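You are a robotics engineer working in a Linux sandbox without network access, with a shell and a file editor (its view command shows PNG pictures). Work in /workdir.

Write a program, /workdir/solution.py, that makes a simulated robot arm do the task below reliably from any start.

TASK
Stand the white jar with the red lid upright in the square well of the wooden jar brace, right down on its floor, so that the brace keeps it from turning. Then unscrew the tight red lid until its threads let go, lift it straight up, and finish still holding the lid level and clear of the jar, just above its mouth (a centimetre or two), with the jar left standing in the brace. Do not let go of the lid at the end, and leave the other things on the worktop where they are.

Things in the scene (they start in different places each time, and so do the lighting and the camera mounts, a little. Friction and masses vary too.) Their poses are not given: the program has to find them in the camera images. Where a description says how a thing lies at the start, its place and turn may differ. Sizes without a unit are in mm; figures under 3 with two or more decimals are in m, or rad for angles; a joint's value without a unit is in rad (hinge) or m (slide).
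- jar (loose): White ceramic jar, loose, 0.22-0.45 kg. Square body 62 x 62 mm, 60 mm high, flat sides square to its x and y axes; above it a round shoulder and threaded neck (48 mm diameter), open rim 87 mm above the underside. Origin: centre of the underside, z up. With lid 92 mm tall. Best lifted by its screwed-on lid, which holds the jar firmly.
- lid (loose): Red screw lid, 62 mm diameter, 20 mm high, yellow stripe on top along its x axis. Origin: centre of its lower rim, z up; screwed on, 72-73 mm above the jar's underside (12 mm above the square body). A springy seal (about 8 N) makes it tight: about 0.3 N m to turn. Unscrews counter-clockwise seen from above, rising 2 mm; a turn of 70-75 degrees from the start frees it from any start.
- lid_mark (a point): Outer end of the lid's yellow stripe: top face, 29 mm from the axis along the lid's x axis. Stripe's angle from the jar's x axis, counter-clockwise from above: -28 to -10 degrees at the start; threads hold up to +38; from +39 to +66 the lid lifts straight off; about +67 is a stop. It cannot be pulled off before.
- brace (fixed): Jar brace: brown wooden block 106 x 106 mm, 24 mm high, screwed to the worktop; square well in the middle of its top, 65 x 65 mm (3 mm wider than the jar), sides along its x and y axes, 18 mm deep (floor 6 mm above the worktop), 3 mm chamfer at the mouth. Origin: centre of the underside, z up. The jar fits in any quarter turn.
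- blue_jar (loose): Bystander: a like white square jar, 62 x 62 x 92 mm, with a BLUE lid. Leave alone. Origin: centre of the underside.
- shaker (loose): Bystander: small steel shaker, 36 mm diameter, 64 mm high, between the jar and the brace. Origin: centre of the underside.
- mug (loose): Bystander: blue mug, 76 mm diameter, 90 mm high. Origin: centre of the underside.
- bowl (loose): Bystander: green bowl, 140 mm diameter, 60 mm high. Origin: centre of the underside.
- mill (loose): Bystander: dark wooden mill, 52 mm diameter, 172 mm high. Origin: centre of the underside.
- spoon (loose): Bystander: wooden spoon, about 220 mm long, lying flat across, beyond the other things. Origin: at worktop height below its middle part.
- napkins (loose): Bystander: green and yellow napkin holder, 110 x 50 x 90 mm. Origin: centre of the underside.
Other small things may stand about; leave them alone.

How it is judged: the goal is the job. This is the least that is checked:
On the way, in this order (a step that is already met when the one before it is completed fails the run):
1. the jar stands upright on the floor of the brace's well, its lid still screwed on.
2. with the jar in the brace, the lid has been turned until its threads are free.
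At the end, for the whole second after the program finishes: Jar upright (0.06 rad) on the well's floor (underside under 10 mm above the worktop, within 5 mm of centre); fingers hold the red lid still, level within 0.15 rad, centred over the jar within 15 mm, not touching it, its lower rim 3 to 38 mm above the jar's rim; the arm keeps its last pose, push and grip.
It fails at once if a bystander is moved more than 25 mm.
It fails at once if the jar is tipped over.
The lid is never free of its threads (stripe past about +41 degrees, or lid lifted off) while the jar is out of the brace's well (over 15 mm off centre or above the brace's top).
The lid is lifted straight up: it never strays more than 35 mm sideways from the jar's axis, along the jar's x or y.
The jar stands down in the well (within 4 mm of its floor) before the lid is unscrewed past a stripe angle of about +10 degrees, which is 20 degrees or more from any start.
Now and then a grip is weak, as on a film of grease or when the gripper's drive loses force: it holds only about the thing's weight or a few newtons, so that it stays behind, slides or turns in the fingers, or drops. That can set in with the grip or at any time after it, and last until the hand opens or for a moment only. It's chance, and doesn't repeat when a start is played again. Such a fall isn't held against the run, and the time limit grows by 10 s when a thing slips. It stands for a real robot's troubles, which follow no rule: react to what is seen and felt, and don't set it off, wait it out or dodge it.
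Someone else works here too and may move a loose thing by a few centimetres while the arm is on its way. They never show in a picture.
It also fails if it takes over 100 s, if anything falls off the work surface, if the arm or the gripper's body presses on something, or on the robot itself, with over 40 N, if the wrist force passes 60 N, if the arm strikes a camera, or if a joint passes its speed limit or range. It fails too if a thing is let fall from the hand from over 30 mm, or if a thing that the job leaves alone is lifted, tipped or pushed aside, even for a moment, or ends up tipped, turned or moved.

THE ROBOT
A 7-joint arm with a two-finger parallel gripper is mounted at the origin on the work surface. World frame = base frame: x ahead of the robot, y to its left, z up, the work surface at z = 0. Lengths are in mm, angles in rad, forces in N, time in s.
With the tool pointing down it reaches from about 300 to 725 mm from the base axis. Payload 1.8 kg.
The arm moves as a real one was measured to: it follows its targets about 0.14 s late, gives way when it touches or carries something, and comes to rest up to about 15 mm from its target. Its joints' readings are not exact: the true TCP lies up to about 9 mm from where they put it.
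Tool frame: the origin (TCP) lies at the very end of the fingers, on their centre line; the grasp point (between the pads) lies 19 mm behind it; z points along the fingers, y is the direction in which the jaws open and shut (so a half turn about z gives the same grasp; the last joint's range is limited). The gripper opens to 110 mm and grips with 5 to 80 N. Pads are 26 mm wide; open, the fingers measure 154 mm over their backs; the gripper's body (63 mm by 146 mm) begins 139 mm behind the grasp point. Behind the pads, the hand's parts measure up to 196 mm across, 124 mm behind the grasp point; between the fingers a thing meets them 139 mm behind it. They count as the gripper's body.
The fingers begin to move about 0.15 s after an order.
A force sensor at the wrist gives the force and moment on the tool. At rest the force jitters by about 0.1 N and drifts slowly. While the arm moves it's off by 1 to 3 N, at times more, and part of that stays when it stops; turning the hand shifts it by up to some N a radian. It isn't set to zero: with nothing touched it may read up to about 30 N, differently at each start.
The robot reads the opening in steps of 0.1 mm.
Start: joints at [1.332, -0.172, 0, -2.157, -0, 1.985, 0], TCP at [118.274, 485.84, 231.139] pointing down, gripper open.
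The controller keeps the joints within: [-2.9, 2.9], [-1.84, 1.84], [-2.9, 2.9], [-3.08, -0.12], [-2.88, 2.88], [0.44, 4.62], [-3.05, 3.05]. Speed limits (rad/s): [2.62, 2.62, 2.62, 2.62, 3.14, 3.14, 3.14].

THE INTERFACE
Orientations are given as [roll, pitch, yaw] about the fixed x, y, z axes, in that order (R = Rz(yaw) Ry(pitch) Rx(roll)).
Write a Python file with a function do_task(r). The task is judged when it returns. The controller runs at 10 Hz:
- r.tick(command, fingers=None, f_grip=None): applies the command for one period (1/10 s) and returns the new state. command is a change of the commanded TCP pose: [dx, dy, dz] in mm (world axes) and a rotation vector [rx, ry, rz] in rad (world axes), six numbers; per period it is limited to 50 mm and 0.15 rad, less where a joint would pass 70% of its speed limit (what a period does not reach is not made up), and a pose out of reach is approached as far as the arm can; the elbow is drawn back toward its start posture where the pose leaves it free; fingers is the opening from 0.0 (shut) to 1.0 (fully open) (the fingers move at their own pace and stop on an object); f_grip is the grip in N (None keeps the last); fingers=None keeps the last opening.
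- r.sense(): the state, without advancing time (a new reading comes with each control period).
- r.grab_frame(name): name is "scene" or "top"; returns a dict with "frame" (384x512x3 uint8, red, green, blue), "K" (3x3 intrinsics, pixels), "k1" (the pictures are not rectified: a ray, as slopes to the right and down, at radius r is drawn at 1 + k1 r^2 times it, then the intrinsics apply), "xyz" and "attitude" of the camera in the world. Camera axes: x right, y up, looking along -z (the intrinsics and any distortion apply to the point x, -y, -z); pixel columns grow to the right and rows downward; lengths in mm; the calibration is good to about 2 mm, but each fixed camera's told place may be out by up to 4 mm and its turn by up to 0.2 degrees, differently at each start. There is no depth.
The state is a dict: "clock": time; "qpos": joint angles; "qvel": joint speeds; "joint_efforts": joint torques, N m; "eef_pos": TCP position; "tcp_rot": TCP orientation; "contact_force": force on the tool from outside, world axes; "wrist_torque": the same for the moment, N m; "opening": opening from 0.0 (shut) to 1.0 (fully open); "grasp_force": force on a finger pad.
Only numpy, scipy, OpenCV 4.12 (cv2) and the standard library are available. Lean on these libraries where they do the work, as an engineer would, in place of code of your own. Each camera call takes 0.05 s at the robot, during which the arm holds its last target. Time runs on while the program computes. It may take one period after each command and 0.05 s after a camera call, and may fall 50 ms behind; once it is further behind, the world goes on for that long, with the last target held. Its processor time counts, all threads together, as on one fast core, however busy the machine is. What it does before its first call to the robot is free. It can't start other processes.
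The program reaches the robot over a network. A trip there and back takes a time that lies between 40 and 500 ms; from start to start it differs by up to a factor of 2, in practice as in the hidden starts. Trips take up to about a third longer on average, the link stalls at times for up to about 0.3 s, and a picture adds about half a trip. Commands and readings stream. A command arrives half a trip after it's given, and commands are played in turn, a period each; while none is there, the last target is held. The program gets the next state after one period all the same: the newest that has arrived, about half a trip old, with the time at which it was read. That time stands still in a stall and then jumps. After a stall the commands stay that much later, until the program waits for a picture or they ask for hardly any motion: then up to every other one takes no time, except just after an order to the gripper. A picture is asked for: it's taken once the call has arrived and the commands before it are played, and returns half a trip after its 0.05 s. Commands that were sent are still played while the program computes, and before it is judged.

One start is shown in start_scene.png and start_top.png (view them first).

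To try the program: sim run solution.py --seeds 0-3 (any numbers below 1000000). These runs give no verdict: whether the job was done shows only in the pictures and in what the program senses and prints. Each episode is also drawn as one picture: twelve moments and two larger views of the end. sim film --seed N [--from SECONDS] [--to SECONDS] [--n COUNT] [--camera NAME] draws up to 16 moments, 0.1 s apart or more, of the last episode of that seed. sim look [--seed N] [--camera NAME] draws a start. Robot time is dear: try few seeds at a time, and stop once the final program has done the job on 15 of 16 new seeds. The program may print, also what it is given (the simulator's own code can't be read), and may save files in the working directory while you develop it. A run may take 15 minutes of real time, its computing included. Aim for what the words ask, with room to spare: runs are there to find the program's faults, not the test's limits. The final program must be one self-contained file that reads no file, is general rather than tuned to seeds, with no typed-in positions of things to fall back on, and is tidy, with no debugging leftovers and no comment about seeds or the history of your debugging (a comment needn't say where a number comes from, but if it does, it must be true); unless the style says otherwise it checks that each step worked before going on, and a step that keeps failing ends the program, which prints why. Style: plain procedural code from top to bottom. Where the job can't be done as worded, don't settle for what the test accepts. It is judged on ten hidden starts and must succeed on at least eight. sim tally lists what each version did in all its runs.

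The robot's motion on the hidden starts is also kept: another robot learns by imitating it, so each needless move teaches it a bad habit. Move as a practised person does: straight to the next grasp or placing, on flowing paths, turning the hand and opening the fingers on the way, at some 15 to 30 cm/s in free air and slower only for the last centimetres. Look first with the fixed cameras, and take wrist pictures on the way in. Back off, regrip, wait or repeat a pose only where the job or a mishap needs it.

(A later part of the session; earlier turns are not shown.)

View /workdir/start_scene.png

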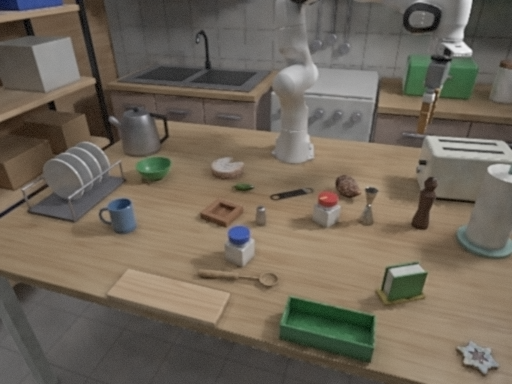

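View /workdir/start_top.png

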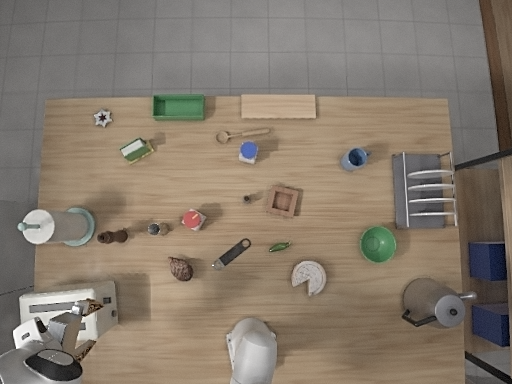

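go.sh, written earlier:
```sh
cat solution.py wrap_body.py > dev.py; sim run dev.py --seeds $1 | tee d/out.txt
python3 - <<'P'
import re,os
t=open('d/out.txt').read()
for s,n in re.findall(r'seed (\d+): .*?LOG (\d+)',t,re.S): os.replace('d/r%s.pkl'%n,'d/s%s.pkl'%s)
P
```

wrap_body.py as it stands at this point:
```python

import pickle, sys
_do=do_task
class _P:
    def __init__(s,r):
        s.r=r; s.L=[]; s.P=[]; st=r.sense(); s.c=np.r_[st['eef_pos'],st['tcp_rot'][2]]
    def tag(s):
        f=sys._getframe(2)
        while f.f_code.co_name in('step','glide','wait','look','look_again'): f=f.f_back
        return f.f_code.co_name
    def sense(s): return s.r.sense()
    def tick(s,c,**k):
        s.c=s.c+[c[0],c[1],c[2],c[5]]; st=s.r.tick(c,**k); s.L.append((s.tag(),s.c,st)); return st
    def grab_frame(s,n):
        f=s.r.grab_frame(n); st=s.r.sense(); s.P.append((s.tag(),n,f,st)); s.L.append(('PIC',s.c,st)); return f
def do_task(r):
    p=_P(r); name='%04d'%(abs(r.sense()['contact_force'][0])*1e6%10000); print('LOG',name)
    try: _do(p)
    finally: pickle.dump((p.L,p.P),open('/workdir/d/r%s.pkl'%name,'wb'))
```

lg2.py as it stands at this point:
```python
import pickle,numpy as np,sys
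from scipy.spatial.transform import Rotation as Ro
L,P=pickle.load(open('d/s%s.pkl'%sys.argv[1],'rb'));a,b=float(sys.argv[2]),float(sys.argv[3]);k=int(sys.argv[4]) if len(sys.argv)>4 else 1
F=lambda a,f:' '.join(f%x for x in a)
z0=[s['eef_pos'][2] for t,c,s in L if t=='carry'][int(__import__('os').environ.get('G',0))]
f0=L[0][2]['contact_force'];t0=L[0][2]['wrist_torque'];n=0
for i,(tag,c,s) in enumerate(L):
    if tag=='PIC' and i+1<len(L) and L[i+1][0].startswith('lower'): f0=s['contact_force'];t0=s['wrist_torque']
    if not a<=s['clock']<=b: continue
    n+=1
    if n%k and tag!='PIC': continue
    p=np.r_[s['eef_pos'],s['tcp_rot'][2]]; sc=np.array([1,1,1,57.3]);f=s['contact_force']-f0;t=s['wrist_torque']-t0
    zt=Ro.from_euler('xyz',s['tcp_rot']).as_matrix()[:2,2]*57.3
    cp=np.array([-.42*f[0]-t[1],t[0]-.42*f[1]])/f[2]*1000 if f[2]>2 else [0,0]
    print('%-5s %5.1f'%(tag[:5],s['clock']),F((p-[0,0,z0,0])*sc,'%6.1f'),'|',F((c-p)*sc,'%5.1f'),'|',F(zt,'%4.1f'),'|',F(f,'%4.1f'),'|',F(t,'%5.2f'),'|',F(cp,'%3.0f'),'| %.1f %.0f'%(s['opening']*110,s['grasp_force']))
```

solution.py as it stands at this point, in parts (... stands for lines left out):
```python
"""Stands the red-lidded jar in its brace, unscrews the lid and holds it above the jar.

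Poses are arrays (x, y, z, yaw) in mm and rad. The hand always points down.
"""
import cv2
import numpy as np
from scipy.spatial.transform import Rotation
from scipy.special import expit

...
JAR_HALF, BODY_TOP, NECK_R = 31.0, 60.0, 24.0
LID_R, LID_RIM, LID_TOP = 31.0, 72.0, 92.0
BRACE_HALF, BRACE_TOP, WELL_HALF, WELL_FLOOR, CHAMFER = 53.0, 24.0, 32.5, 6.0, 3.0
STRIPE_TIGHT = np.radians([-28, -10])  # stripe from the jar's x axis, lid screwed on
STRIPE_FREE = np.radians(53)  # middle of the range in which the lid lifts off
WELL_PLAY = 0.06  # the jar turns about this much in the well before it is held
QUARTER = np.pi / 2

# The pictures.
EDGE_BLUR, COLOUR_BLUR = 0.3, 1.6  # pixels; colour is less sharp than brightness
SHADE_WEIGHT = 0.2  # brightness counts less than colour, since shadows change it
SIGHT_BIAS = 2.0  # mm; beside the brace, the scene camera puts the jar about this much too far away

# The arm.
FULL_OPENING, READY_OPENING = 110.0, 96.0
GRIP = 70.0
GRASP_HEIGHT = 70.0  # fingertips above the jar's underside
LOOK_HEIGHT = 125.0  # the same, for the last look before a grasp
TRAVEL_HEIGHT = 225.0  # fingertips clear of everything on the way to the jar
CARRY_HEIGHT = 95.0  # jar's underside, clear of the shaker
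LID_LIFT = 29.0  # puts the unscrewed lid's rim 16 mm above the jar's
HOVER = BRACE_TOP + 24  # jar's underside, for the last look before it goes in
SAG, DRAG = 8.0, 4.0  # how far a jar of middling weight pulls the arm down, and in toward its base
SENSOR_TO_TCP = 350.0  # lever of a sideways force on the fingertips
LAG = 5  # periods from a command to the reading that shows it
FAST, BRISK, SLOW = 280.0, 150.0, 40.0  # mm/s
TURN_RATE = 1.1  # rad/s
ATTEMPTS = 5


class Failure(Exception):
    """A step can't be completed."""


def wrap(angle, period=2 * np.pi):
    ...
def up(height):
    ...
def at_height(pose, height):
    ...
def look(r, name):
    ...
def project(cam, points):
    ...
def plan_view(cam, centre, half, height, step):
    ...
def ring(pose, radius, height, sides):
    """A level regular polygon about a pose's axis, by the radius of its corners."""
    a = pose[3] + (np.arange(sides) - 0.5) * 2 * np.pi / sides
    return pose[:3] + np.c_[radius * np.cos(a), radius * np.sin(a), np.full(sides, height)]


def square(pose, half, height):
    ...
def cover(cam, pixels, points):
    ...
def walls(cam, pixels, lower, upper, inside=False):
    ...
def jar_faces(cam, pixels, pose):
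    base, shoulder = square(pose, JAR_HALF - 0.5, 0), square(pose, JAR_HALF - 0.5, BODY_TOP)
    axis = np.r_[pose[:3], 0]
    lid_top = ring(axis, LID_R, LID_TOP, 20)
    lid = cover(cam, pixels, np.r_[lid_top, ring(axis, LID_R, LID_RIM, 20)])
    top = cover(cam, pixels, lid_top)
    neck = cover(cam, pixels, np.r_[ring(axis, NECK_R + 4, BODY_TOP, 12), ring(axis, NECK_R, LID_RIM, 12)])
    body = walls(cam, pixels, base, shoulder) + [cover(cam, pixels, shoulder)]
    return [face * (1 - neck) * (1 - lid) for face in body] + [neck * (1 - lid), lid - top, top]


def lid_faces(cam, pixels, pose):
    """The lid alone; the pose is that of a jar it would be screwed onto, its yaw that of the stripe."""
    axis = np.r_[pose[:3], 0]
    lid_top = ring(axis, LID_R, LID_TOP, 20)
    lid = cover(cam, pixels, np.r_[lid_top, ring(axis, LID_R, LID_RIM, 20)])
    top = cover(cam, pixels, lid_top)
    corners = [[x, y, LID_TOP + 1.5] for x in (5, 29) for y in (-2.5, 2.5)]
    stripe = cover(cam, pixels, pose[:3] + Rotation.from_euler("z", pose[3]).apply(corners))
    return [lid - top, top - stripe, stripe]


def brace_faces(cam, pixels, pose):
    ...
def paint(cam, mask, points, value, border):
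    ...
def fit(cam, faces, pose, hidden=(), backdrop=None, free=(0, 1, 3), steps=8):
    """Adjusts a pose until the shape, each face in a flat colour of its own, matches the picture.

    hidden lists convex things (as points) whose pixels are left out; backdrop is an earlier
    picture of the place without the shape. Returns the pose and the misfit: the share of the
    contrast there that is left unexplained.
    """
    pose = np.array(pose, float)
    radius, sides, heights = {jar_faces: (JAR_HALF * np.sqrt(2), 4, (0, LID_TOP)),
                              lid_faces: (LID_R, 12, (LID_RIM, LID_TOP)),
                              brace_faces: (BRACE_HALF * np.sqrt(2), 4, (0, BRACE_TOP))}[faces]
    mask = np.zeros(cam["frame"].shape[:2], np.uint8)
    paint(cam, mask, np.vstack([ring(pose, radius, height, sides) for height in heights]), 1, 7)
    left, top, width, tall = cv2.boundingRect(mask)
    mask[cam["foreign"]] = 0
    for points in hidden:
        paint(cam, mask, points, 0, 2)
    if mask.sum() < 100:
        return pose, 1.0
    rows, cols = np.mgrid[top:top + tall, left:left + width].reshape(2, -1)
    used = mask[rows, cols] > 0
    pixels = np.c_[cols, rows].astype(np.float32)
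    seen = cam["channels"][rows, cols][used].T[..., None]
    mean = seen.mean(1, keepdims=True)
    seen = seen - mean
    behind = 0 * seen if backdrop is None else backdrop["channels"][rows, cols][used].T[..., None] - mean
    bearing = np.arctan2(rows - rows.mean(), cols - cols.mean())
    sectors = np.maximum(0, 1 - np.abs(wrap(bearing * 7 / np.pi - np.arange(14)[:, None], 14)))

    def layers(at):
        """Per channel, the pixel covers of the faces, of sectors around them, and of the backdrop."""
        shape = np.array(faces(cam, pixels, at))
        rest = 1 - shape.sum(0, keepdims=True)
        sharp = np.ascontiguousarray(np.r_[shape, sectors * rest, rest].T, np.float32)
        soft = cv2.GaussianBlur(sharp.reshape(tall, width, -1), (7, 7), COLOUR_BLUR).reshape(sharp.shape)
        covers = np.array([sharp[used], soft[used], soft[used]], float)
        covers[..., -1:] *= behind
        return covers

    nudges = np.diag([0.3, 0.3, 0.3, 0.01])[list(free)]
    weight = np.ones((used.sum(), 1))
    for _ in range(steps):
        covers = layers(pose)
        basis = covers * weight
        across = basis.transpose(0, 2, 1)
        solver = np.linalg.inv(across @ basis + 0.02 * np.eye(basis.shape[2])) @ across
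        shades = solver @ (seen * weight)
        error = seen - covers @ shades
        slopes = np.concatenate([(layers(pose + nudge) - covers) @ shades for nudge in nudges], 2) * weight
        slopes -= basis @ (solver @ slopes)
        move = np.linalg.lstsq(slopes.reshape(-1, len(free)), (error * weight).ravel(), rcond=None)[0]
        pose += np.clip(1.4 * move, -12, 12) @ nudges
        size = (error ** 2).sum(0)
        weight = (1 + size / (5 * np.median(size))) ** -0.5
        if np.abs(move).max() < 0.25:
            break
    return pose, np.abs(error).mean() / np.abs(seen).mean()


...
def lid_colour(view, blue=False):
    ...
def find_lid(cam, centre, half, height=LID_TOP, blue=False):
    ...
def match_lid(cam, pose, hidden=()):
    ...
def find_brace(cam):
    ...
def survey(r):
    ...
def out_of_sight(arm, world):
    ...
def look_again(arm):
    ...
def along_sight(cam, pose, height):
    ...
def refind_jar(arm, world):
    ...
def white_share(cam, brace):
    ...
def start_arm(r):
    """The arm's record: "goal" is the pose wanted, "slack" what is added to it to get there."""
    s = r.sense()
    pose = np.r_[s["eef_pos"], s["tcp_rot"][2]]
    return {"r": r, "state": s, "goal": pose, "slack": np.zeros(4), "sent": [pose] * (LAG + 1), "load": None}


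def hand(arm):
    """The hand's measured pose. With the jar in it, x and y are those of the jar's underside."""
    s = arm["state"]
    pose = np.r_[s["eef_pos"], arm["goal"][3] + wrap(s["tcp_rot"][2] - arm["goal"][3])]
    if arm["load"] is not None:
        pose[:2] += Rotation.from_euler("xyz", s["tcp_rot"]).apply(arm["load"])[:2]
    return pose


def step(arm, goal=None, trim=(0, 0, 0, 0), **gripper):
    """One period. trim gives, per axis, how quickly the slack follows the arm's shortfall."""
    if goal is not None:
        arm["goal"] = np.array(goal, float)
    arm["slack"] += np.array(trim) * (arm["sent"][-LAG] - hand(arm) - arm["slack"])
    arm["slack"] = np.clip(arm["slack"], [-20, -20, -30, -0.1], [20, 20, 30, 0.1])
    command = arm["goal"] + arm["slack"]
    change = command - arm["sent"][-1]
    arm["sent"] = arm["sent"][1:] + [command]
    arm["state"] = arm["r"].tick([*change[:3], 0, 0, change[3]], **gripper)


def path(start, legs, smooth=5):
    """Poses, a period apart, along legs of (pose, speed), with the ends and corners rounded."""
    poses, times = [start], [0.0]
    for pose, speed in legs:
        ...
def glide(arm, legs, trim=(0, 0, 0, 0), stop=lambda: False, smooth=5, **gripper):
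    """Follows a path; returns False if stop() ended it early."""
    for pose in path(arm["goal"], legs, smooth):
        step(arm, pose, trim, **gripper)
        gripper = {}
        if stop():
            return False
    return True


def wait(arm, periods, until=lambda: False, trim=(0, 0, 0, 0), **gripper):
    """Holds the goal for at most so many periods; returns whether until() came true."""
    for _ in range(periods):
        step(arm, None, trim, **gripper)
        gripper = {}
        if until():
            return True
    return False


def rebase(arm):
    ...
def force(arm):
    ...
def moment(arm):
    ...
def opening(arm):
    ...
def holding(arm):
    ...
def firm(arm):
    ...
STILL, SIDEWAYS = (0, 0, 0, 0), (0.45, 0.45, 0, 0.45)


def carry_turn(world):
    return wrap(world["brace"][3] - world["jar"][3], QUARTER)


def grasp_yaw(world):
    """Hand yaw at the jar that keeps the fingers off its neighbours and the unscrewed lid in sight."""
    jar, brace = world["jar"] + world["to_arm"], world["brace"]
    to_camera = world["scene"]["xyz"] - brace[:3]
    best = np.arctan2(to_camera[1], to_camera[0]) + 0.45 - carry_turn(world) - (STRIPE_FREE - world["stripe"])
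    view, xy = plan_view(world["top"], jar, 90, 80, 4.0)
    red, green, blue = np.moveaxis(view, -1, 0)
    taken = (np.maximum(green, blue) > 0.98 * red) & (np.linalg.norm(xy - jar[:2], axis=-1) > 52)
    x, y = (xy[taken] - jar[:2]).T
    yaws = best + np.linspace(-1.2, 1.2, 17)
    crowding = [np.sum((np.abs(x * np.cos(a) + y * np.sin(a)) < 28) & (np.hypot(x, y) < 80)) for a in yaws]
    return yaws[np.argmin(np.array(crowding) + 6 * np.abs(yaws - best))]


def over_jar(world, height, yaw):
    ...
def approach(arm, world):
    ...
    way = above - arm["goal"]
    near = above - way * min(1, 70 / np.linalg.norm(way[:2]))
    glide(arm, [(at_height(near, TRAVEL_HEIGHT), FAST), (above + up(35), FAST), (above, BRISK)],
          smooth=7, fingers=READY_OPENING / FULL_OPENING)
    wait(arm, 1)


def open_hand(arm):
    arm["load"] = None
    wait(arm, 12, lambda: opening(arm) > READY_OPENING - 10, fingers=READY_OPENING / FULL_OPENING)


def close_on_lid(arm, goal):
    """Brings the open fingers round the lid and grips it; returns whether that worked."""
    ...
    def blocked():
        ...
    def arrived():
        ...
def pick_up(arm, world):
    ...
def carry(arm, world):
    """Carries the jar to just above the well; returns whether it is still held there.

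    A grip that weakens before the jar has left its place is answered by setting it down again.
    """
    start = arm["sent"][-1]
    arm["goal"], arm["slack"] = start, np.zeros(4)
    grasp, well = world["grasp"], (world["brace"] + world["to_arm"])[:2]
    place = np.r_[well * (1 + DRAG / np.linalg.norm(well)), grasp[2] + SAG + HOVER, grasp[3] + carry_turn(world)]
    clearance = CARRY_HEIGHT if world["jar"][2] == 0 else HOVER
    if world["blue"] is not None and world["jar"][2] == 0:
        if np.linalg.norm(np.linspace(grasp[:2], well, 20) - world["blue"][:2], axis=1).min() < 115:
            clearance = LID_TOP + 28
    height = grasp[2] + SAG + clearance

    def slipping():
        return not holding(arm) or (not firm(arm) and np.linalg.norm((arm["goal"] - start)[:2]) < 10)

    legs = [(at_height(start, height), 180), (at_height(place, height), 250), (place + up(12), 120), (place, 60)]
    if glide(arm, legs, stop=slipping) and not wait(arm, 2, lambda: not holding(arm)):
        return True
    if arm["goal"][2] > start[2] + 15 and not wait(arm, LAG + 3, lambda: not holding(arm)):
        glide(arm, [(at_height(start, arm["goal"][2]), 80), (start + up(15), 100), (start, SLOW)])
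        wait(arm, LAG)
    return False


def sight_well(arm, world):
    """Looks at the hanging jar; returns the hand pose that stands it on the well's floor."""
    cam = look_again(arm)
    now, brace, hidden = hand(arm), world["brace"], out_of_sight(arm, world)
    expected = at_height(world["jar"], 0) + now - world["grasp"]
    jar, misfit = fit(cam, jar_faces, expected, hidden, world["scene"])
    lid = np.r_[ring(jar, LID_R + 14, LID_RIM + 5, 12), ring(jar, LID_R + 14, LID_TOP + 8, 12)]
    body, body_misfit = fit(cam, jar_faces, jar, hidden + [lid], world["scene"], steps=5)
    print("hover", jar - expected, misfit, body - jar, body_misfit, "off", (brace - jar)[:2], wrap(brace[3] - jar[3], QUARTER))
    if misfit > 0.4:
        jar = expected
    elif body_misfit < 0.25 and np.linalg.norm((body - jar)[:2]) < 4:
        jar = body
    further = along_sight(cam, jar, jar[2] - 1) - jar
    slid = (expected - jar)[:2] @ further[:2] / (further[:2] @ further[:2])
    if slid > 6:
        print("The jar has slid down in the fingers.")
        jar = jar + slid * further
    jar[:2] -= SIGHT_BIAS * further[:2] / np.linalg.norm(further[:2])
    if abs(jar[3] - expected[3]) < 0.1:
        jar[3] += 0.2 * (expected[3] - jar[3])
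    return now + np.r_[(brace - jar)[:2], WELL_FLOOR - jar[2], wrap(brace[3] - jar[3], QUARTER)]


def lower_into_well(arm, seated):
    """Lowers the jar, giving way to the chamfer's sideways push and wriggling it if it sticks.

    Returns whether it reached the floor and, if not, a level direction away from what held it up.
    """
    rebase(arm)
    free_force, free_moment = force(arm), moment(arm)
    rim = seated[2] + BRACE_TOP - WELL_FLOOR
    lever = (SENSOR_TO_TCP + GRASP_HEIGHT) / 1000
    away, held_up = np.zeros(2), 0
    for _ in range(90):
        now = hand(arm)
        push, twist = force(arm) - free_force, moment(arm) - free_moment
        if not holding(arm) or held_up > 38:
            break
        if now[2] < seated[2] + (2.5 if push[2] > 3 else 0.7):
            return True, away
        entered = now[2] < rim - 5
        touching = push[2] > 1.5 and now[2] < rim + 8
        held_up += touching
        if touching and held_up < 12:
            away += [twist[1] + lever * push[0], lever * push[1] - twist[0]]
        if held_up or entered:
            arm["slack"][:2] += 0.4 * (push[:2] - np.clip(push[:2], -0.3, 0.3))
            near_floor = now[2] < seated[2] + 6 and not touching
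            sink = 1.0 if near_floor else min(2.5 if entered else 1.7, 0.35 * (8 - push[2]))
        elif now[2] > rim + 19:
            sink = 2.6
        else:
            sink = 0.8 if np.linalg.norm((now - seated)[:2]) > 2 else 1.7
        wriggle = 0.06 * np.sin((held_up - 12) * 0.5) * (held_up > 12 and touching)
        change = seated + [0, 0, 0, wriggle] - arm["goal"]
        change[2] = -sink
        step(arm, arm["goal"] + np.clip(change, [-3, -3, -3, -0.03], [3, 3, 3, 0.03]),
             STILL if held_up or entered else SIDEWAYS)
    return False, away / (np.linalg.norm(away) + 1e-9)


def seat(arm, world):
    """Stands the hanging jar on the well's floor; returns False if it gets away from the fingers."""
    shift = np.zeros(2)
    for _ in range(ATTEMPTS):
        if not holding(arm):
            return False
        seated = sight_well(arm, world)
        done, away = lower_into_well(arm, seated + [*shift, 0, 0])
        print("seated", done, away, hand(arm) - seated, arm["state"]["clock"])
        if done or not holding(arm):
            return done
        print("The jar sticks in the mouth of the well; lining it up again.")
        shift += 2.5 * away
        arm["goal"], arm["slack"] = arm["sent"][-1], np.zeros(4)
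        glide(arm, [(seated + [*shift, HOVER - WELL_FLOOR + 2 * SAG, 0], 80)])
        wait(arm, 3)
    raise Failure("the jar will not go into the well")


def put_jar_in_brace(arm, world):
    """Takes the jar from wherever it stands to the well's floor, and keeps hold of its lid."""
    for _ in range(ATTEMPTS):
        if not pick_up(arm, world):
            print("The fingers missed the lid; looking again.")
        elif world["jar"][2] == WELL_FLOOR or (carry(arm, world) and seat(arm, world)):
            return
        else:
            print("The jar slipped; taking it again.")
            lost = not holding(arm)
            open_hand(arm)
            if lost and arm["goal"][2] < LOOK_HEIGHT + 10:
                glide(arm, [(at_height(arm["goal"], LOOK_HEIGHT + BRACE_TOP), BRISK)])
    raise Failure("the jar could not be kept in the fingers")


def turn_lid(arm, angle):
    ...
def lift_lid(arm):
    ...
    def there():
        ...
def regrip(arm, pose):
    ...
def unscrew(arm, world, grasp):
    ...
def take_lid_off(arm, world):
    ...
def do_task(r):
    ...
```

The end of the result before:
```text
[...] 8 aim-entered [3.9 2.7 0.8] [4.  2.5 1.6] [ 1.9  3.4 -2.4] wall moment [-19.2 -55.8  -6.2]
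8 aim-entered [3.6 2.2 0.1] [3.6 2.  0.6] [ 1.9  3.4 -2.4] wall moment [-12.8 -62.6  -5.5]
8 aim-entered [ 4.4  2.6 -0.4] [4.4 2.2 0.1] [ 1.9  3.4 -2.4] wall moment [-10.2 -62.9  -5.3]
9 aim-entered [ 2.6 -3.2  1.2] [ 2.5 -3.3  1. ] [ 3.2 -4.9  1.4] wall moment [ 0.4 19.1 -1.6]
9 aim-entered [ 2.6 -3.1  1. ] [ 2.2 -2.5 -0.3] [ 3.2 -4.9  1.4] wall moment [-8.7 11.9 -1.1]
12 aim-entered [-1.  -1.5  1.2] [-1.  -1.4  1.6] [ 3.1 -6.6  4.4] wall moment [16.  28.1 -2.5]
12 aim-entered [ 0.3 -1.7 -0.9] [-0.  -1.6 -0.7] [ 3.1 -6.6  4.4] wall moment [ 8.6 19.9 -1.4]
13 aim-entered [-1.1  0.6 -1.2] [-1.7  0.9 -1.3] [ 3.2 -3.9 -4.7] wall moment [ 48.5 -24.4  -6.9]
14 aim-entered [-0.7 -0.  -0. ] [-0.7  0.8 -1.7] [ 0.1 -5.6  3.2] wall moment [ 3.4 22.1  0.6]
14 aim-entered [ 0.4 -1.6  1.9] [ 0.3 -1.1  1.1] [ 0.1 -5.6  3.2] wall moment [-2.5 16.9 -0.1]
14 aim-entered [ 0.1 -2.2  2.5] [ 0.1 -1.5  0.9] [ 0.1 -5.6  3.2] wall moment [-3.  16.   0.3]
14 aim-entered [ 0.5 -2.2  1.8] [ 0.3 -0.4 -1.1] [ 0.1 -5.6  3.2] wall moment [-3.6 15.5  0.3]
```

```bash
cd /workdir; cp solution.py v_level.py; python3 - <<'E'
s=open('solution.py').read()
def rep(a,b,n=1):
    global s
    assert s.count(a)>=1,a
    s=s.replace(a,b) if n==0 else s.replace(a,b,n)
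rep('''    """A level regular polygon about a pose's axis, by the radius of its corners."""
    a = pose[3] + (np.arange(sides) - 0.5) * 2 * np.pi / sides
    return pose[:3] + np.c_[radius * np.cos(a), radius * np.sin(a), np.full(sides, height)]
''','''    """A regular polygon about a pose's axis, by the radius of its corners."""
    a = pose[3] + (np.arange(sides) - 0.5) * 2 * np.pi / sides
    corners = np.c_[radius * np.cos(a), radius * np.sin(a), np.full(sides, height)]
    if len(pose) > 4:
        corners = corners @ cv2.Rodrigues(np.r_[pose[4:], 0.0])[0].T
    return pose[:3] + corners
''')
rep('''    axis = np.r_[pose[:3], 0]
    lid_top = ring(axis, LID_R, LID_TOP, 20)
    lid = cover(cam, pixels, np.r_[lid_top, ring(axis, LID_R, LID_RIM, 20)])
    top = cover(cam, pixels, lid_top)
    neck''','''    axis = np.r_[pose[:3], 0, pose[4:]]
    lid_top = ring(axis, LID_R, LID_TOP, 20)
    lid = cover(cam, pixels, np.r_[lid_top, ring(axis, LID_R, LID_RIM, 20)])
    top = cover(cam, pixels, lid_top)
    neck''')
rep("np.diag([0.3, 0.3, 0.3, 0.01])[list(free)]","np.diag([0.3, 0.3, 0.3, 0.01, 0.01, 0.01])[list(free), :len(pose)]")
rep('Poses are arrays (x, y, z, yaw) in mm and rad. The hand always points down.','Poses are arrays (x, y, z, yaw) in mm and rad. A leaning jar\'s pose has two more entries: the x and y\nof the rotation vector that leans it about the centre of its underside.')
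rep('''"sent": [pose] * (LAG + 1), "load": None}''','''"sent": [pose] * (LAG + 1),
            "load": None, "lean": np.zeros(3), "lean_goal": np.zeros(3)}''')
rep('''    """The hand's measured pose. With the jar in it, x and y are those of the jar's underside."""''','''    """The hand's measured pose; with the jar in it, as if it stood upright over the jar's underside."""''')
rep('''        pose[:2] += Rotation.from_euler("xyz", s["tcp_rot"]).apply(arm["load"])[:2]
''','''        pose[:3] += Rotation.from_euler("xyz", s["tcp_rot"]).apply(arm["load"]) + [0, 0, np.linalg.norm(arm["load"])]
''')
rep('''    change = command - arm["sent"][-1]
    arm["sent"] = arm["sent"][1:] + [command]
    arm["state"] = arm["r"].tick([*change[:3], 0, 0, change[3]], **gripper)
''','''    change = command - arm["sent"][-1]
    arm["sent"] = arm["sent"][1:] + [command]
    before = Rotation.from_rotvec(arm["lean"])
    arm["lean"] = arm["lean"] + np.clip(0.5 * (arm["lean_goal"] - arm["lean"]), -LEAN_RATE, LEAN_RATE)
    after = Rotation.from_rotvec(arm["lean"])
    swing = after.apply([0, 0, GRASP_HEIGHT]) - before.apply([0, 0, GRASP_HEIGHT])
    turn = after * Rotation.from_rotvec([0, 0, change[3]]) * before.inv()
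    arm["state"] = arm["r"].tick([*(change[:3] + swing), *turn.as_rotvec()], **gripper)
''')
rep("ATTEMPTS = 5","LEAN, LEAN_RATE = 0.16, 0.018  # the jar goes in leaning, one corner first; rad, and rad per period\nINSET = 5.0  # how far from each of its two walls that corner comes down\nATTEMPTS = 5")
rep('''def grasp_yaw(''','''def corner_walls(world):
    """Unit vectors, as rows, toward the two walls at the well's corner furthest from the arm's base."""
    brace = world["brace"]
    outward = np.arctan2(brace[1], brace[0])
    angles = outward + wrap(brace[3] + QUARTER / 2 - outward, QUARTER) + np.array([-0.5, 0.5]) * QUARTER
    return np.c_[np.cos(angles), np.sin(angles)]


def corner_lean(world):
    """The rotation vector that dips the jar's corner toward that corner of the well."""
    x, y = corner_walls(world).sum(0) / np.sqrt(2)
    return LEAN * np.array([-y, x, 0])


def grasp_yaw(''')
rep('''    grasp, well = world["grasp"], (world["brace"] + world["to_arm"])[:2]
''','''    grasp = world["grasp"]
    well = (world["brace"] + world["to_arm"])[:2] - INSET * corner_walls(world).sum(0)
''')
rep('''    def slipping():
        return''','''    def slipping():
        if np.linalg.norm((arm["goal"] - place)[:2]) < 150 and arm["goal"][2] > height - 15:
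            arm["lean_goal"] = corner_lean(world)
        return''')
rep('''        return True
    if arm["goal"][2] > start[2] + 15''','''        return True
    arm["lean_goal"] = np.zeros(3)
    if arm["goal"][2] > start[2] + 15''')
rep('''def open_hand(arm):
    arm["load"] = None''','''def open_hand(arm):
    arm["load"], arm["lean_goal"] = None, np.zeros(3)''')
rep("HOVER = BRACE_TOP + 24","HOVER = BRACE_TOP + 28")
rep("CARRY_HEIGHT = 95.0","CARRY_HEIGHT = 98.0")
a=s.index("def sight_well");b=s.index("def put_jar_in_brace")
s=s[:a]+'''def sight_well(arm, world):
    """Looks at the hanging jar; returns the hand pose that stands it on the well's floor."""
    cam = look_again(arm)
    now, brace, hidden = hand(arm), world["brace"], out_of_sight(arm, world)
    expected = at_height(world["jar"], 0) + now - world["grasp"]
    axis = Rotation.from_euler("xyz", arm["state"]["tcp_rot"]).apply(arm["load"])
    lean = np.cross([0, 0, -1], axis / np.linalg.norm(axis))[:2]
    jar, misfit = fit(cam, jar_faces, np.r_[expected, lean], hidden, world["scene"])
    lid = np.r_[ring(jar, LID_R + 14, LID_RIM + 5, 12), ring(jar, LID_R + 14, LID_TOP + 8, 12)]
    body, body_misfit = fit(cam, jar_faces, jar, hidden + [lid], world["scene"], steps=5)
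    jar, body = jar[:4], body[:4]
    print("hover", jar - expected, misfit, body - jar, body_misfit, "off", (brace - jar)[:2], wrap(brace[3] - jar[3], QUARTER))
    if misfit > 0.4:
        jar = expected
    elif body_misfit < 0.25 and np.linalg.norm((body - jar)[:2]) < 4:
        jar = body
    further = along_sight(cam, jar, jar[2] - 1) - jar
    slid = (expected - jar)[:2] @ further[:2] / (further[:2] @ further[:2])
    if slid > 6:
        print("The jar has slid down in the fingers.")
        jar = jar + slid * further
    jar[:2] -= SIGHT_BIAS * further[:2] / np.linalg.norm(further[:2])
    if abs(jar[3] - expected[3]) < 0.1:
        jar[3] += 0.25 * (expected[3] - jar[3])
    return now + np.r_[(brace - jar)[:2], WELL_FLOOR - jar[2], wrap(brace[3] - jar[3], QUARTER)]


def lower_into_well(arm, seated, toward):
    """Dips the leaning jar's low corner into the well, slides it against the two walls that the
    rows of toward point at, then lets the jar down and upright. Returns whether it reached the floor.
    """
    rebase(arm)
    free = force(arm)
    rim = seated[2] + BRACE_TOP - WELL_FLOOR
    slide, sliding, entered = np.full(2, -INSET), 0, False
    for _ in range(100):
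        now, push = hand(arm), force(arm) - free
        if not holding(arm) or (sliding > 45 and not entered):
            break
        entered = entered or now[2] < rim - 5
        sliding += now[2] < rim + 6
        if entered:
            if now[2] < seated[2] + (2.5 if push[2] > 3 else 0.7) and np.linalg.norm(arm["lean"]) < 0.02:
                return True
            arm["lean_goal"] = np.zeros(3)
            slide *= 0.7
            arm["slack"][:2] += 0.25 * (push[:2] - np.clip(push[:2], -1, 1))
            sink = min(2.0 if now[2] > seated[2] + 7 else 1.0, 0.35 * (9 - push[2]))
        elif sliding:
            against = -toward @ push[:2]
            slide += np.where(slide < 6, 2.0, np.clip(0.3 * (3 + 0.4 * push[2] - against), -1, 1))
            slide = np.minimum(slide, 20)
            sink = min(1.2, 0.35 * (4 - push[2]))
        else:
            sink = 2.8 if now[2] > rim + 20 else 1.6
        wriggle = 0.06 * np.sin((sliding - 20) * 0.5) * (sliding > 20 and not entered)
        change = seated + [*(slide @ toward), 0, wriggle] - arm["goal"]
        change[2] = -sink
        step(arm, arm["goal"] + np.clip(change, [-3, -3, -3, -0.03], [3, 3, 3, 0.03]), STILL if sliding else SIDEWAYS)
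    return False


def seat(arm, world):
    """Stands the hanging jar on the well's floor; returns False if it gets away from the fingers."""
    toward = corner_walls(world)
    for _ in range(ATTEMPTS):
        if not holding(arm):
            return False
        seated = sight_well(arm, world)
        done = lower_into_well(arm, seated, toward)
        print("seated", done, hand(arm) - seated, arm["state"]["clock"])
        if done or not holding(arm):
            return done
        print("The jar sticks in the mouth of the well; lining it up again.")
        arm["goal"], arm["slack"] = arm["sent"][-1], np.zeros(4)
        glide(arm, [(seated + [*(-INSET * toward.sum(0)), HOVER - WELL_FLOOR + 2 * SAG, 0], 80)])
        arm["lean_goal"] = corner_lean(world)
        wait(arm, 15, lambda: np.linalg.norm(arm["lean_goal"] - arm["lean"]) < 0.005)
        wait(arm, 2)
    raise Failure("the jar will not go into the well")


'''+s[b:]
rep("SENSOR_TO_TCP = 350.0  # lever of a sideways force on the fingertips\n","")
rep("SIGHT_BIAS = 2.0","SIGHT_BIAS = 1.5")
open('solution.py','w').write(s)
w=open('wrap_body.py').read()
w=w.replace("s.c=s.c+[c[0],c[1],c[2],c[5]]; st=s.r.tick(c,**k); s.L.append((s.tag(),s.c,st))","a=sys._getframe(1).f_locals['arm']; s.c=a['sent'][-1]; st=s.r.tick(c,**k); s.a=a; st=dict(st); st['hand']=hand({**a,'state':st}); s.L.append((s.tag(),s.c,st))").replace("st=s.r.sense(); s.P.append","st=dict(s.r.sense())\n        if hasattr(s,'a'): st['hand']=hand({**s.a,'state':st})\n        s.P.append")
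open('wrap_body.py','w').write(w)
l=open('lg2.py').read().replace("p=np.r_[s['eef_pos'],s['tcp_rot'][2]];","p=s.get('hand',np.r_[s['eef_pos'],s['tcp_rot'][2]]);")
open('lg2.py','w').write(l)
E
bash go.sh 0,5,8,14 | grep -v "drawn\|printed\|LOG"; for s in "0 10.3 17 2" "14 13 20 2" ; do echo $s; python3 lg2.py $s | cut -c4-; done
```

```text
seed 0: ran (63.23 s, 1.04 s of it while the program computed)
  peaks (forces smoothed over 0.04 s; joint_speed as a share of its limit): {'wrist_N': 9.7, 'joint_speed': 0.36}
    [429.6  236.79   0.    -0.2 ] [493.27 -62.38   0.     0.23] [3.84 0.47 0.   0.  ] -10.0
    refind [-0.53 -0.34  0.   -0.  ] 0.1814634484941633
    grip [ 2.43  1.81  2.07 -0.  ] 57.622081447963794 69.930136367973
    hover [-1.98  0.33  0.   -0.01] 0.20018256192571499 [ 0.76  1.94  0.   -0.04] 0.15796787292042433 off [15.45  0.45] 0.018548049060084892
    seated False [ 6.31 -2.88 11.5   0.01] 20.5917
    The jar sticks in the mouth of the well; lining it up again.
    hover [-5.75  0.16  0.   -0.05] 0.1942816457029296 [-1.63  1.46  0.   -0.05] 0.15927169966246896 off [17.64  0.74] 0.013318050706258688
    seated False [ 1.86 -3.04 12.99  0.01] 29.9167
    The jar sticks in the mouth of the well; lining it up again.
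    hover [-6.07 -2.7   0.    0.01] 0.20929505676197369 [-2.86  3.29  0.   -0.07] 0.16845805590399027 off [3.06 2.22] -0.13100828437192447
    seated False [ 9.47 -6.21 13.37 -0.03] 38.6917
    The jar sticks in the mouth of the well; lining it up again.
    hover [-7.66 -2.64  0.    0.09] 0.24087105512382245 [-3.41  4.22  0.   -0.15] 0.22432766727764314 off [ 5.76 -0.9 ] -0.09585897037670099
    seated False [12.22 -4.03 15.28 -0.03] 47.225
    The jar sticks in the mouth of the well; lining it up again.
    hover [-7.23 -0.55  0.   -0.01] 0.2477320916127215 [-2.15  2.96  0.   -0.08] 0.20085292403145627 off [ 3.54 -3.29] 0.07266680618085553
    seated False [ 2.62 -0.1   6.33  0.01] 59.3083
    The jar sticks in the mouth of the well; lining it up again.
    Stopped: the jar will not go into the well
seed 5: ran (40.38 s, 0.92 s of it while the program computed)
  peaks (forces smoothed over 0.04 s; joint_speed as a share of its limit): {'wrist_N': 7.45, 'joint_speed': 0.34}
    [ 545.76 -251.84    0.      0.03] [530.78 332.68   0.     1.11] [0.92 2.58 0.   0.  ] -19.008400481422722
    refind [-0.14 -0.42  0.    0.  ] 0.11653746635925022
    grip [ 2.73  0.59 -3.19  0.01] 58.31493212669684 70.4830209005128
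    hover [ 5.01 -6.8   0.    0.  ] 0.16650589292361273 [ 0.02  0.41  0.   -0.01] 0.11934164566594693 off [ 0.33 13.42] -0.00149197675843471
    seated False [ 6.33  1.83 13.61 -0.02] 19.675
    The jar sticks in the mouth of the well; lining it up again.
    hover [ 3.86 -6.23  0.    0.01] 0.16168288415032947 [-0.22  0.32  0.   -0.  ] 0.11384528293244171 off [4.89 4.46] -0.027009180552887813
    seated False [ 4.7   2.3  13.42 -0.04] 28.0917
    The jar sticks in the mouth of the well; lining it up again.
    hover [ 3.87 -6.54  0.    0.04] 0.16121382278011004 [-0.17  0.21  0.   -0.01] 0.1156954375611333 off [3.52 2.85] -0.0250242013415769
    seated True [ 1.71  4.7   1.64 -0.  ] 34.3667
    stripe 57.14490393620795 [-2.94  4.23  8.   -0.57] 58.31493212669684
    lifted [ 2.86  0.84 27.83  0.01] [ 2.86  2.15 27.27  0.01] 0.17993806307253385 0.9954128440366973 0.9954128440366973 58.31493212669684
    Done: the jar stands in the brace and its lid is held above it.
seed 8: ran (54.44 s, 0.92 s of it while the program computed)
  peaks (forces smoothed over 0.04 s; joint_speed as a share of its limit): {'wrist_N': 7.8, 'joint_speed': 0.31}
    [493.38 203.39   0.     0.27] [ 573.5  -198.11    0.      1.45] [-4.43 -0.61  0.   -0.  ] -25.38563309857354
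    refind [-1.09  0.57  0.   -0.01] 0.15791986528789176
    grip [ 1.76  2.67  2.3  -0.  ] 57.96850678733031 70.00578431278882
    hover [-3.1  -0.25  0.   -0.07] 0.14585201886989674 [ 0.23 -0.14  0.   -0.01] 0.11914433326104361 off [12.59 -4.99] 0.0637711704842916
    seated False [ 1.69 -5.98 13.67  0.  ] 16.9583
    The jar sticks in the mouth of the well; lining it up again.
    hover [-3.36 -1.32  0.   -0.11] 0.12302836439623974 [-0.01  0.08  0.   -0.01] 0.11002965618552354 off [ 1.66 -5.52] 0.03799378038332124
    seated False [ 1.36 -7.32 13.66 -0.01] 25.5083
    The jar sticks in the mouth of the well; lining it up again.
    hover [-3.49 -0.27  0.   -0.16] 0.1216007066272795 [-0.45  0.21  0.   -0.01] 0.0989257826048849 off [ 0.55 -6.96] 0.012948311113070154
    seated False [ 1.12 -6.59 13.77 -0.  ] 34.0917
    The jar sticks in the mouth of the well; lining it up again.
    hover [-3.21  0.95  0.   -0.2 ] 0.12270305474027728 [-0.94  0.01  0.   -0.02] 0.10296132881973091 off [-0.24 -7.16] 0.012763707335946783
    seated False [ 3.01 -6.39 14.11  0.  ] 42.675
    The jar sticks in the mouth of the well; lining it up again.
    hover [-4.79  1.41  0.   -0.24] 0.13285819432279347 [-1.23  0.48  0.   -0.03] 0.11225525204667737 off [ 0.9  -6.55] -0.0075062271606087805
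    seated False [ 1.8  -5.73 14.11 -0.  ] 51.2333
    The jar sticks in the mouth of the well; lining it up again.
    Stopped: the jar will not go into the well
seed 14: ran (39.6 s, 0.67 s of it while the program computed)
  peaks (forces smoothed over 0.04 s; joint_speed as a share of its limit): {'wrist_N': 9.2, 'joint_speed': 0.34}
    [ 581.31 -145.32    0.      0.81] [644.41 156.24   0.     0.22] [-0.48  0.23  0.   -0.  ] -18.39504621799754
    refind [-0.12 -0.5   0.    0.01] 0.12361359629529767
    grip [ 1.8  -1.51 -3.83  0.01] 58.19945701357466 69.99848261183615
    hover [ 0.36 -3.77  0.    0.02] 0.14610327399408055 [-0.15 -0.22  0.    0.01] 0.10517850126456382 off [3.76 4.69] -0.03104403885755591
    seated False [ 0.7   4.09 14.63 -0.04] 18.875
    The jar sticks in the mouth of the well; lining it up again.
    hover [-0.25 -4.31  0.    0.03] 0.13852480624643768 [-0.36 -0.83  0.    0.03] 0.09716845303370095 off [-1.7   7.77] -0.003559695043792499
    seated False [-0.7   3.18 13.07 -0.05] 27.4833
    The jar sticks in the mouth of the well; lining it up again.
    hover [-0.69 -4.34  0.    0.05] 0.12844462645690424 [-0.39 -0.79  0.    0.03] 0.09438066492670126 off [-1.97  6.07] 0.001416227682412896
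    seated True [ 1.19 -1.05  2.45 -0.03] 33.8083
    stripe 58.56045208578498 [-2.54  1.14  8.    1.02] 58.19945701357466
    lifted [ 2.78  0.06 27.83  0.01] [ 2.78  1.58 26.95  0.01] 0.1952467080807422 1.0 1.0 58.19945701357466
    Done: the jar stands in the brace and its lid is held above it.
4 run
0 10.3 17 2
    10.5  486.1  -60.9   51.4  -18.3 |   9.0   2.2   8.7   0.3 | -8.5  3.8 |  0.0  0.0  0.0 |  0.00  0.00  0.00 |   0   0 | 57.6 70
er  10.7  486.2  -60.6   51.4  -18.3 |  11.9   3.7   5.8   2.0 | -8.5  3.8 | -0.1 -0.1 -0.1 |  0.01  0.02 -0.00 |   0   0 | 57.6 70
er  10.9  486.2  -60.4   51.4  -18.2 |  16.1   3.3   0.2   2.9 | -8.5  3.8 | -0.1  0.1 -0.1 |  0.01  0.01 -0.01 |   0   0 | 57.6 70
er  11.1  486.3  -59.3   51.2  -17.1 |  15.9   1.9  -5.2   1.6 | -8.5  3.8 | -0.1 -0.5 -0.0 |  0.01  0.04 -0.00 |   0   0 | 57.6 70
er  11.3  489.5  -58.1   48.2  -15.7 |  15.7   0.8  -7.8   0.9 | -8.4  3.8 | -0.2 -0.4  0.3 |  0.03  0.00 -0.01 |   0   0 | 57.6 70
er  11.5  491.1  -59.0   41.6  -15.6 |  14.2   1.2  -6.8   0.5 | -8.5  3.7 |  0.1 -0.0 -0.8 |  0.01  0.02 -0.01 |   0   0 | 57.6 70
er  11.7  492.4  -59.3   36.2  -15.3 |  12.6   1.9  -4.6  -0.0 | -8.5  3.7 |  0.0 -0.5  0.7 |  0.02  0.02  0.00 |   0   0 | 57.6 70
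er  11.9  494.0  -59.7   30.3  -15.2 |  11.4   2.4  -1.9  -0.1 | -8.5  3.7 |  0.5 -0.2 -0.2 |  0.01 -0.00 -0.01 |   0   0 | 57.6 70
er  12.1  494.7  -59.9   26.0  -15.3 |  12.8   1.1  -0.3  -0.1 | -8.6  3.7 |  0.3 -0.2  0.0 |  0.01  0.01 -0.00 |   0   0 | 57.6 70
er  12.3  495.5  -59.4   23.7  -15.2 |  16.8  -2.4  -0.5  -0.2 | -8.5  3.8 | -0.1  0.1  0.1 |  0.02  0.01 -0.01 |   0   0 | 57.6 70
er  12.5  495.9  -59.5   21.1  -15.3 |  21.1  -5.2  -0.3  -0.1 | -8.5  3.8 | -0.2  0.7  0.0 |  0.03  0.12 -0.01 |   0   0 | 57.6 70
er  12.7  497.5  -60.5   20.1  -15.4 |  23.1  -6.3  -1.1   0.0 | -8.5  3.9 | -2.6  0.9  3.1 |  0.51  1.12  0.03 |  -3  42 | 57.6 70
er  12.9  498.4  -61.5   19.6  -15.5 |  23.7  -6.7  -1.0   0.1 | -8.7  4.1 | -3.5  1.2  4.2 |  0.71  1.51  0.01 | -15  50 | 57.6 70
er  13.1  499.5  -63.1   18.8  -15.5 |  23.9  -6.5   0.3   0.1 | -9.0  4.2 | -4.2  1.5  5.5 |  0.73  1.83  0.03 | -10  16 | 57.6 70
er  13.3  500.0  -64.0   18.4  -15.5 |  15.8  -1.1  -1.7   0.1 | -9.2  4.3 | -4.3  1.1  5.4 |  0.78  1.99  0.03 | -32  61 | 57.6 70
er  13.5  500.2  -64.0   18.3  -15.5 |  10.4   1.3  -4.1   0.1 | -9.3  4.4 | -5.1  0.9  5.3 |  0.57  2.08  0.07 |  13  40 | 57.6 70
er  13.7  503.8  -64.8   16.9  -15.0 |   3.1   3.1  -4.5  -0.3 | -8.6  3.9 | -5.3 -1.7 11.2 | -0.01  2.35  0.12 | -12  63 | 57.6 70
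er  13.9  507.5  -66.1   16.8  -15.0 |  -3.2   4.6  -2.7  -0.3 | -6.7  2.4 | -3.9 -2.8 11.2 | -0.20  2.22  0.07 | -52  88 | 57.6 70
er  14.1  507.6  -66.2   17.2  -15.0 |  -5.2   4.0  -1.4  -0.4 | -3.9  1.1 | -3.6 -2.5 12.6 | -0.40  1.91  0.10 | -32  51 | 57.6 70
er  14.3  506.7  -65.7   17.6  -14.9 |  -5.4   2.9  -0.1  -0.5 | -1.6  0.6 | -2.3 -2.7  9.7 | -0.50  1.28  0.06 | -33  66 | 57.6 70
er  14.5  506.2  -65.3   17.8  -14.8 |  -5.4   1.7  -0.2  -0.6 | -0.7  0.5 | -1.2 -2.6  8.4 | -0.53  0.99  0.04 | -58  66 | 57.6 70
er  14.7  505.8  -64.9   18.2  -14.8 |  -5.1   0.5  -1.2  -0.6 | -0.5  0.5 | -0.7 -2.8  7.4 | -0.53  0.88  0.03 | -79  86 | 57.6 70
er  14.9  505.7  -64.9   18.2  -14.8 |  -5.0  -0.3  -2.4  -0.6 | -0.4  0.5 | -0.5 -2.4  7.3 | -0.36  0.83  0.03 | -84  91 | 57.6 70
er  15.1  505.7  -65.0   18.1  -14.8 |  -5.0  -0.8  -3.4  -0.6 | -0.4  0.5 | -0.7 -2.1  7.7 | -0.26  0.84  0.03 | -70  81 | 57.6 70
er  15.3  505.8  -65.2   17.9  -14.8 |  -5.1  -1.1  -3.9  -0.6 | -0.4  0.5 | -1.0 -1.8  8.3 | -0.12  0.88  0.04 | -55  76 | 57.6 70
er  15.5  505.8  -65.4   17.8  -14.9 |  -5.2  -1.3  -4.1  -0.5 | -0.3  0.5 | -1.0 -1.7  8.9 | -0.01  0.94  0.05 | -56  79 | 57.6 70
er  15.7  505.7  -65.6   17.6  -14.9 |  -5.1  -1.5  -3.8  -0.5 | -0.3  0.5 | -1.0 -1.5  9.3 |  0.07  0.96  0.06 | -56  74 | 57.6 70
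er  15.9  505.7  -65.7   17.5  -14.9 |  -5.1  -1.7  -3.5  -0.5 | -0.3  0.5 | -1.0 -1.4  9.3 |  0.13  0.98  0.06 | -58  77 | 57.6 70
er  16.1  505.7  -65.7   17.5  -14.9 |  -5.1  -1.8  -3.2  -0.5 | -0.3  0.5 | -0.9 -1.1  9.2 |  0.18  0.96  0.06 | -61  71 | 57.6 70
er  16.3  505.7  -65.7   17.5  -14.9 |  -5.1  -1.8  -3.1  -0.5 | -0.3  0.5 | -1.1 -0.9  9.1 |  0.22  0.95  0.06 | -54  67 | 57.6 70
er  16.5  505.7  -65.7   17.5  -14.9 |  -5.2  -1.8  -3.1  -0.5 | -0.3  0.5 | -1.0 -0.8  9.3 |  0.24  0.95  0.06 | -57  63 | 57.6 70
er  16.7  505.7  -65.7   17.5  -14.9 |  -5.2  -1.8  -3.0  -0.5 | -0.3  0.5 | -0.9 -0.9  8.9 |  0.24  0.94  0.06 | -64  67 | 57.6 70
er  16.9  505.7  -65.7   17.5  -14.9 |  -5.2  -1.8  -3.0  -0.5 | -0.3  0.5 | -0.8 -1.0  9.1 |  0.23  0.94  0.06 | -66  71 | 57.6 70
14 13 20 2
er  13.2  641.8  153.6   52.0  -32.5 |   0.9  -3.3  -0.4  -2.5 | -5.8 -7.0 | -0.4  0.0  0.1 |  0.01  0.00  0.00 |   0   0 | 58.2 70
er  13.4  642.3  153.0   51.5  -33.3 |   0.3  -2.6  -5.5  -1.8 | -5.7 -7.1 | -0.3  0.2 -0.2 |  0.01 -0.00  0.01 |   0   0 | 58.2 70
er  13.5  642.4  151.6   48.2  -34.0 |  -1.2  -1.4  -7.8  -1.6 | -5.6 -7.2 |  0.1 -0.3  0.1 | -0.01  0.00  0.00 |   0   0 | 58.2 70
er  13.8  641.1  150.7   42.2  -34.2 |  -0.1   0.6  -7.4  -1.3 | -5.6 -7.4 | -0.3 -0.3 -0.1 |  0.03  0.02  0.01 |   0   0 | 58.2 70
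er  14.0  640.4  150.0   37.2  -34.5 |   0.9   2.0  -5.6  -0.9 | -5.5 -7.5 |  0.4 -0.3  0.3 |  0.03  0.01 -0.00 |   0   0 | 58.2 70
er  14.2  639.5  150.0   31.9  -34.5 |   1.7   2.9  -3.5  -0.9 | -5.5 -7.5 |  0.2 -0.7 -0.2 |  0.03  0.02 -0.01 |   0   0 | 58.2 70
er  14.3  639.4  150.6   27.7  -34.4 |   3.6   5.2  -2.1  -0.9 | -5.5 -7.6 | -0.0 -0.1 -0.3 |  0.04  0.02  0.00 |   0   0 | 58.2 70
er  14.6  639.6  151.0   24.4  -34.4 |   6.4   9.6  -1.2  -0.9 | -5.5 -7.7 | -0.6 -0.4  2.0 | -0.13  0.24 -0.04 |   0   0 | 58.2 70
er  14.8  639.5  151.2   24.3  -34.4 |   9.5  14.1  -2.6  -0.9 | -5.5 -7.8 | -0.3 -0.9  2.3 | -0.36  0.18  0.01 | -26   4 | 58.2 70
er  15.0  639.5  151.6   24.1  -34.4 |  11.8  17.1  -3.3  -1.0 | -5.4 -7.9 | -0.1 -2.0  4.1 | -0.85  0.16  0.11 | -33  -2 | 58.2 70
er  15.2  640.8  153.4   23.8  -34.3 |  12.1  17.3  -2.8  -1.0 | -5.3 -8.0 | -1.3 -2.6  5.2 | -1.01  0.64  0.05 | -19  19 | 58.2 70
er  15.4  643.4  158.9   22.1  -34.4 |  11.0  14.0  -0.3  -1.0 | -5.1 -8.0 | -1.8 -1.5  5.0 | -0.75  0.84 -0.17 | -14 -27 | 58.2 70
er  15.6  643.5  160.4   21.5  -34.4 |  12.1  14.8   1.3  -0.9 | -5.3 -8.2 | -2.1 -2.1  4.9 | -1.03  0.88 -0.04 |   2 -27 | 58.2 70
er  15.8  643.7  160.5   21.7  -34.5 |  12.8  17.0   1.7  -0.9 | -5.5 -8.3 | -2.4 -2.5  4.4 | -1.21  0.97 -0.03 |   8 -38 | 58.2 70
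er  15.9  643.9  160.5   21.9  -34.5 |  13.3  18.8   1.7  -0.9 | -5.7 -8.5 | -2.8 -2.9  4.0 | -1.38  1.02 -0.02 |  38 -37 | 58.2 70
er  16.1  644.0  160.6   22.1  -34.5 |  13.5  20.2   1.5  -0.9 | -5.8 -8.7 | -3.1 -3.4  3.8 | -1.49  1.10 -0.03 |  49 -19 | 58.2 70
er  16.4  644.1  163.0   21.3  -34.4 |  13.7  18.8   2.1   0.7 | -6.0 -8.7 | -2.9 -4.0  4.1 | -1.62  1.24 -0.01 |  -2  14 | 58.2 70
er  16.6  644.2  162.9   21.4  -34.4 |  13.9  19.7   1.8   2.5 | -6.0 -8.8 | -3.1 -4.0  3.3 | -1.48  1.23 -0.01 |  24  66 | 58.2 70
er  16.8  644.0  163.3   21.5  -34.4 |  14.3  19.5   1.3   1.1 | -6.1 -8.9 | -2.8 -4.8  4.0 | -1.79  1.20 -0.00 |  -4  55 | 58.2 70
er  17.0  644.0  163.4   21.5  -33.6 |  14.7  19.4   1.4  -3.0 | -6.2 -8.9 | -2.9 -5.2  4.1 | -2.05  1.15 -0.05 |  12  35 | 58.2 70
er  17.2  644.1  163.2   21.5  -33.4 |  15.0  19.8   1.4  -5.3 | -6.2 -8.9 | -3.2 -4.8  4.2 | -1.84  1.27 -0.09 |  22  42 | 58.2 70
er  17.4  644.4  162.9   21.5  -34.3 |  15.0  20.2   1.5  -3.5 | -6.2 -9.1 | -3.4 -3.7  3.8 | -1.49  1.44 -0.02 |  -9  21 | 58.2 70
er  17.6  644.6  162.9   21.3  -36.3 |  15.1  20.2   1.5   1.7 | -6.1 -9.3 | -3.7 -4.4  3.6 | -1.50  1.43  0.12 |  35 103 | 58.2 70
er  17.8  644.8  162.9   21.3  -36.8 |  15.0  20.3   1.3   4.7 | -6.1 -9.4 | -3.7 -3.8  3.9 | -1.47  1.48  0.12 |  14  36 | 58.2 70
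er  18.0  644.8  163.0   21.3  -36.2 |  14.9  20.2   1.1   3.6 | -6.2 -9.4 | -3.2 -4.5  3.8 | -1.64  1.38 -0.03 |  -6  64 | 58.2 70
er  18.2  644.8  163.0   21.1  -34.3 |  15.3  20.2   1.2  -1.3 | -6.2 -9.4 | -3.1 -4.9  3.9 | -1.92  1.35 -0.16 | -17  35 | 58.3 70
er  18.4  644.6  162.9   21.1  -33.5 |  15.5  20.3   1.1  -4.8 | -6.2 -9.4 | -3.5 -4.6  4.1 | -1.72  1.42 -0.24 |  14  48 | 58.3 70
er  18.6  644.7  162.8   21.1  -34.0 |  15.5  20.4   1.2  -4.4 | -6.2 -9.4 | -4.0 -3.5  3.4 | -1.50  1.48 -0.10 |  64  -7 | 58.3 70
er  18.7  644.6  162.8   20.8  -35.6 |  15.5  20.4   1.3  -0.0 | -6.3 -9.4 | -4.1 -3.6  4.0 | -1.43  1.59  0.00 |  28  18 | 58.3 70
t   19.0  644.9  162.6   20.6  -36.9 |  14.9  20.2   2.0   3.0 | -6.2 -9.4 | -3.8 -4.3  3.9 | -1.50  1.58  0.09 |   2  80 | 58.3 70
t   19.2  644.9  162.8   20.6  -36.7 |  12.3  15.9   8.2   2.7 | -6.2 -9.4 | -4.0 -4.7  4.3 | -1.66  1.51  0.05 |  38  72 | 58.3 70
t   19.4  644.9  162.8   20.5  -35.2 |   7.1   7.9  20.4   1.1 | -6.3 -9.4 | -3.4 -5.2  3.4 | -1.84  1.28 -0.05 |  45 103 | 58.3 70
t   19.6  645.0  162.4   20.5  -34.9 |   1.6  -0.1  32.9   0.7 | -6.2 -9.5 | -3.2 -3.8  2.3 | -1.41  1.23 -0.11 |  54  84 | 58.3 70
t   19.8  645.5  161.7   21.1  -34.8 |  -3.5  -6.4  42.9   0.4 | -6.2 -9.5 | -2.3 -2.1 -1.6 | -0.51  0.84 -0.13 |   0   0 | 58.2 70
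t   20.0  647.0  161.7   28.4  -34.7 |  -6.7  -8.9  39.4   0.3 | -5.9 -9.2 | -2.6 -0.8 -0.6 |  0.06  0.86 -0.13 |   0   0 | 58.2 70
```

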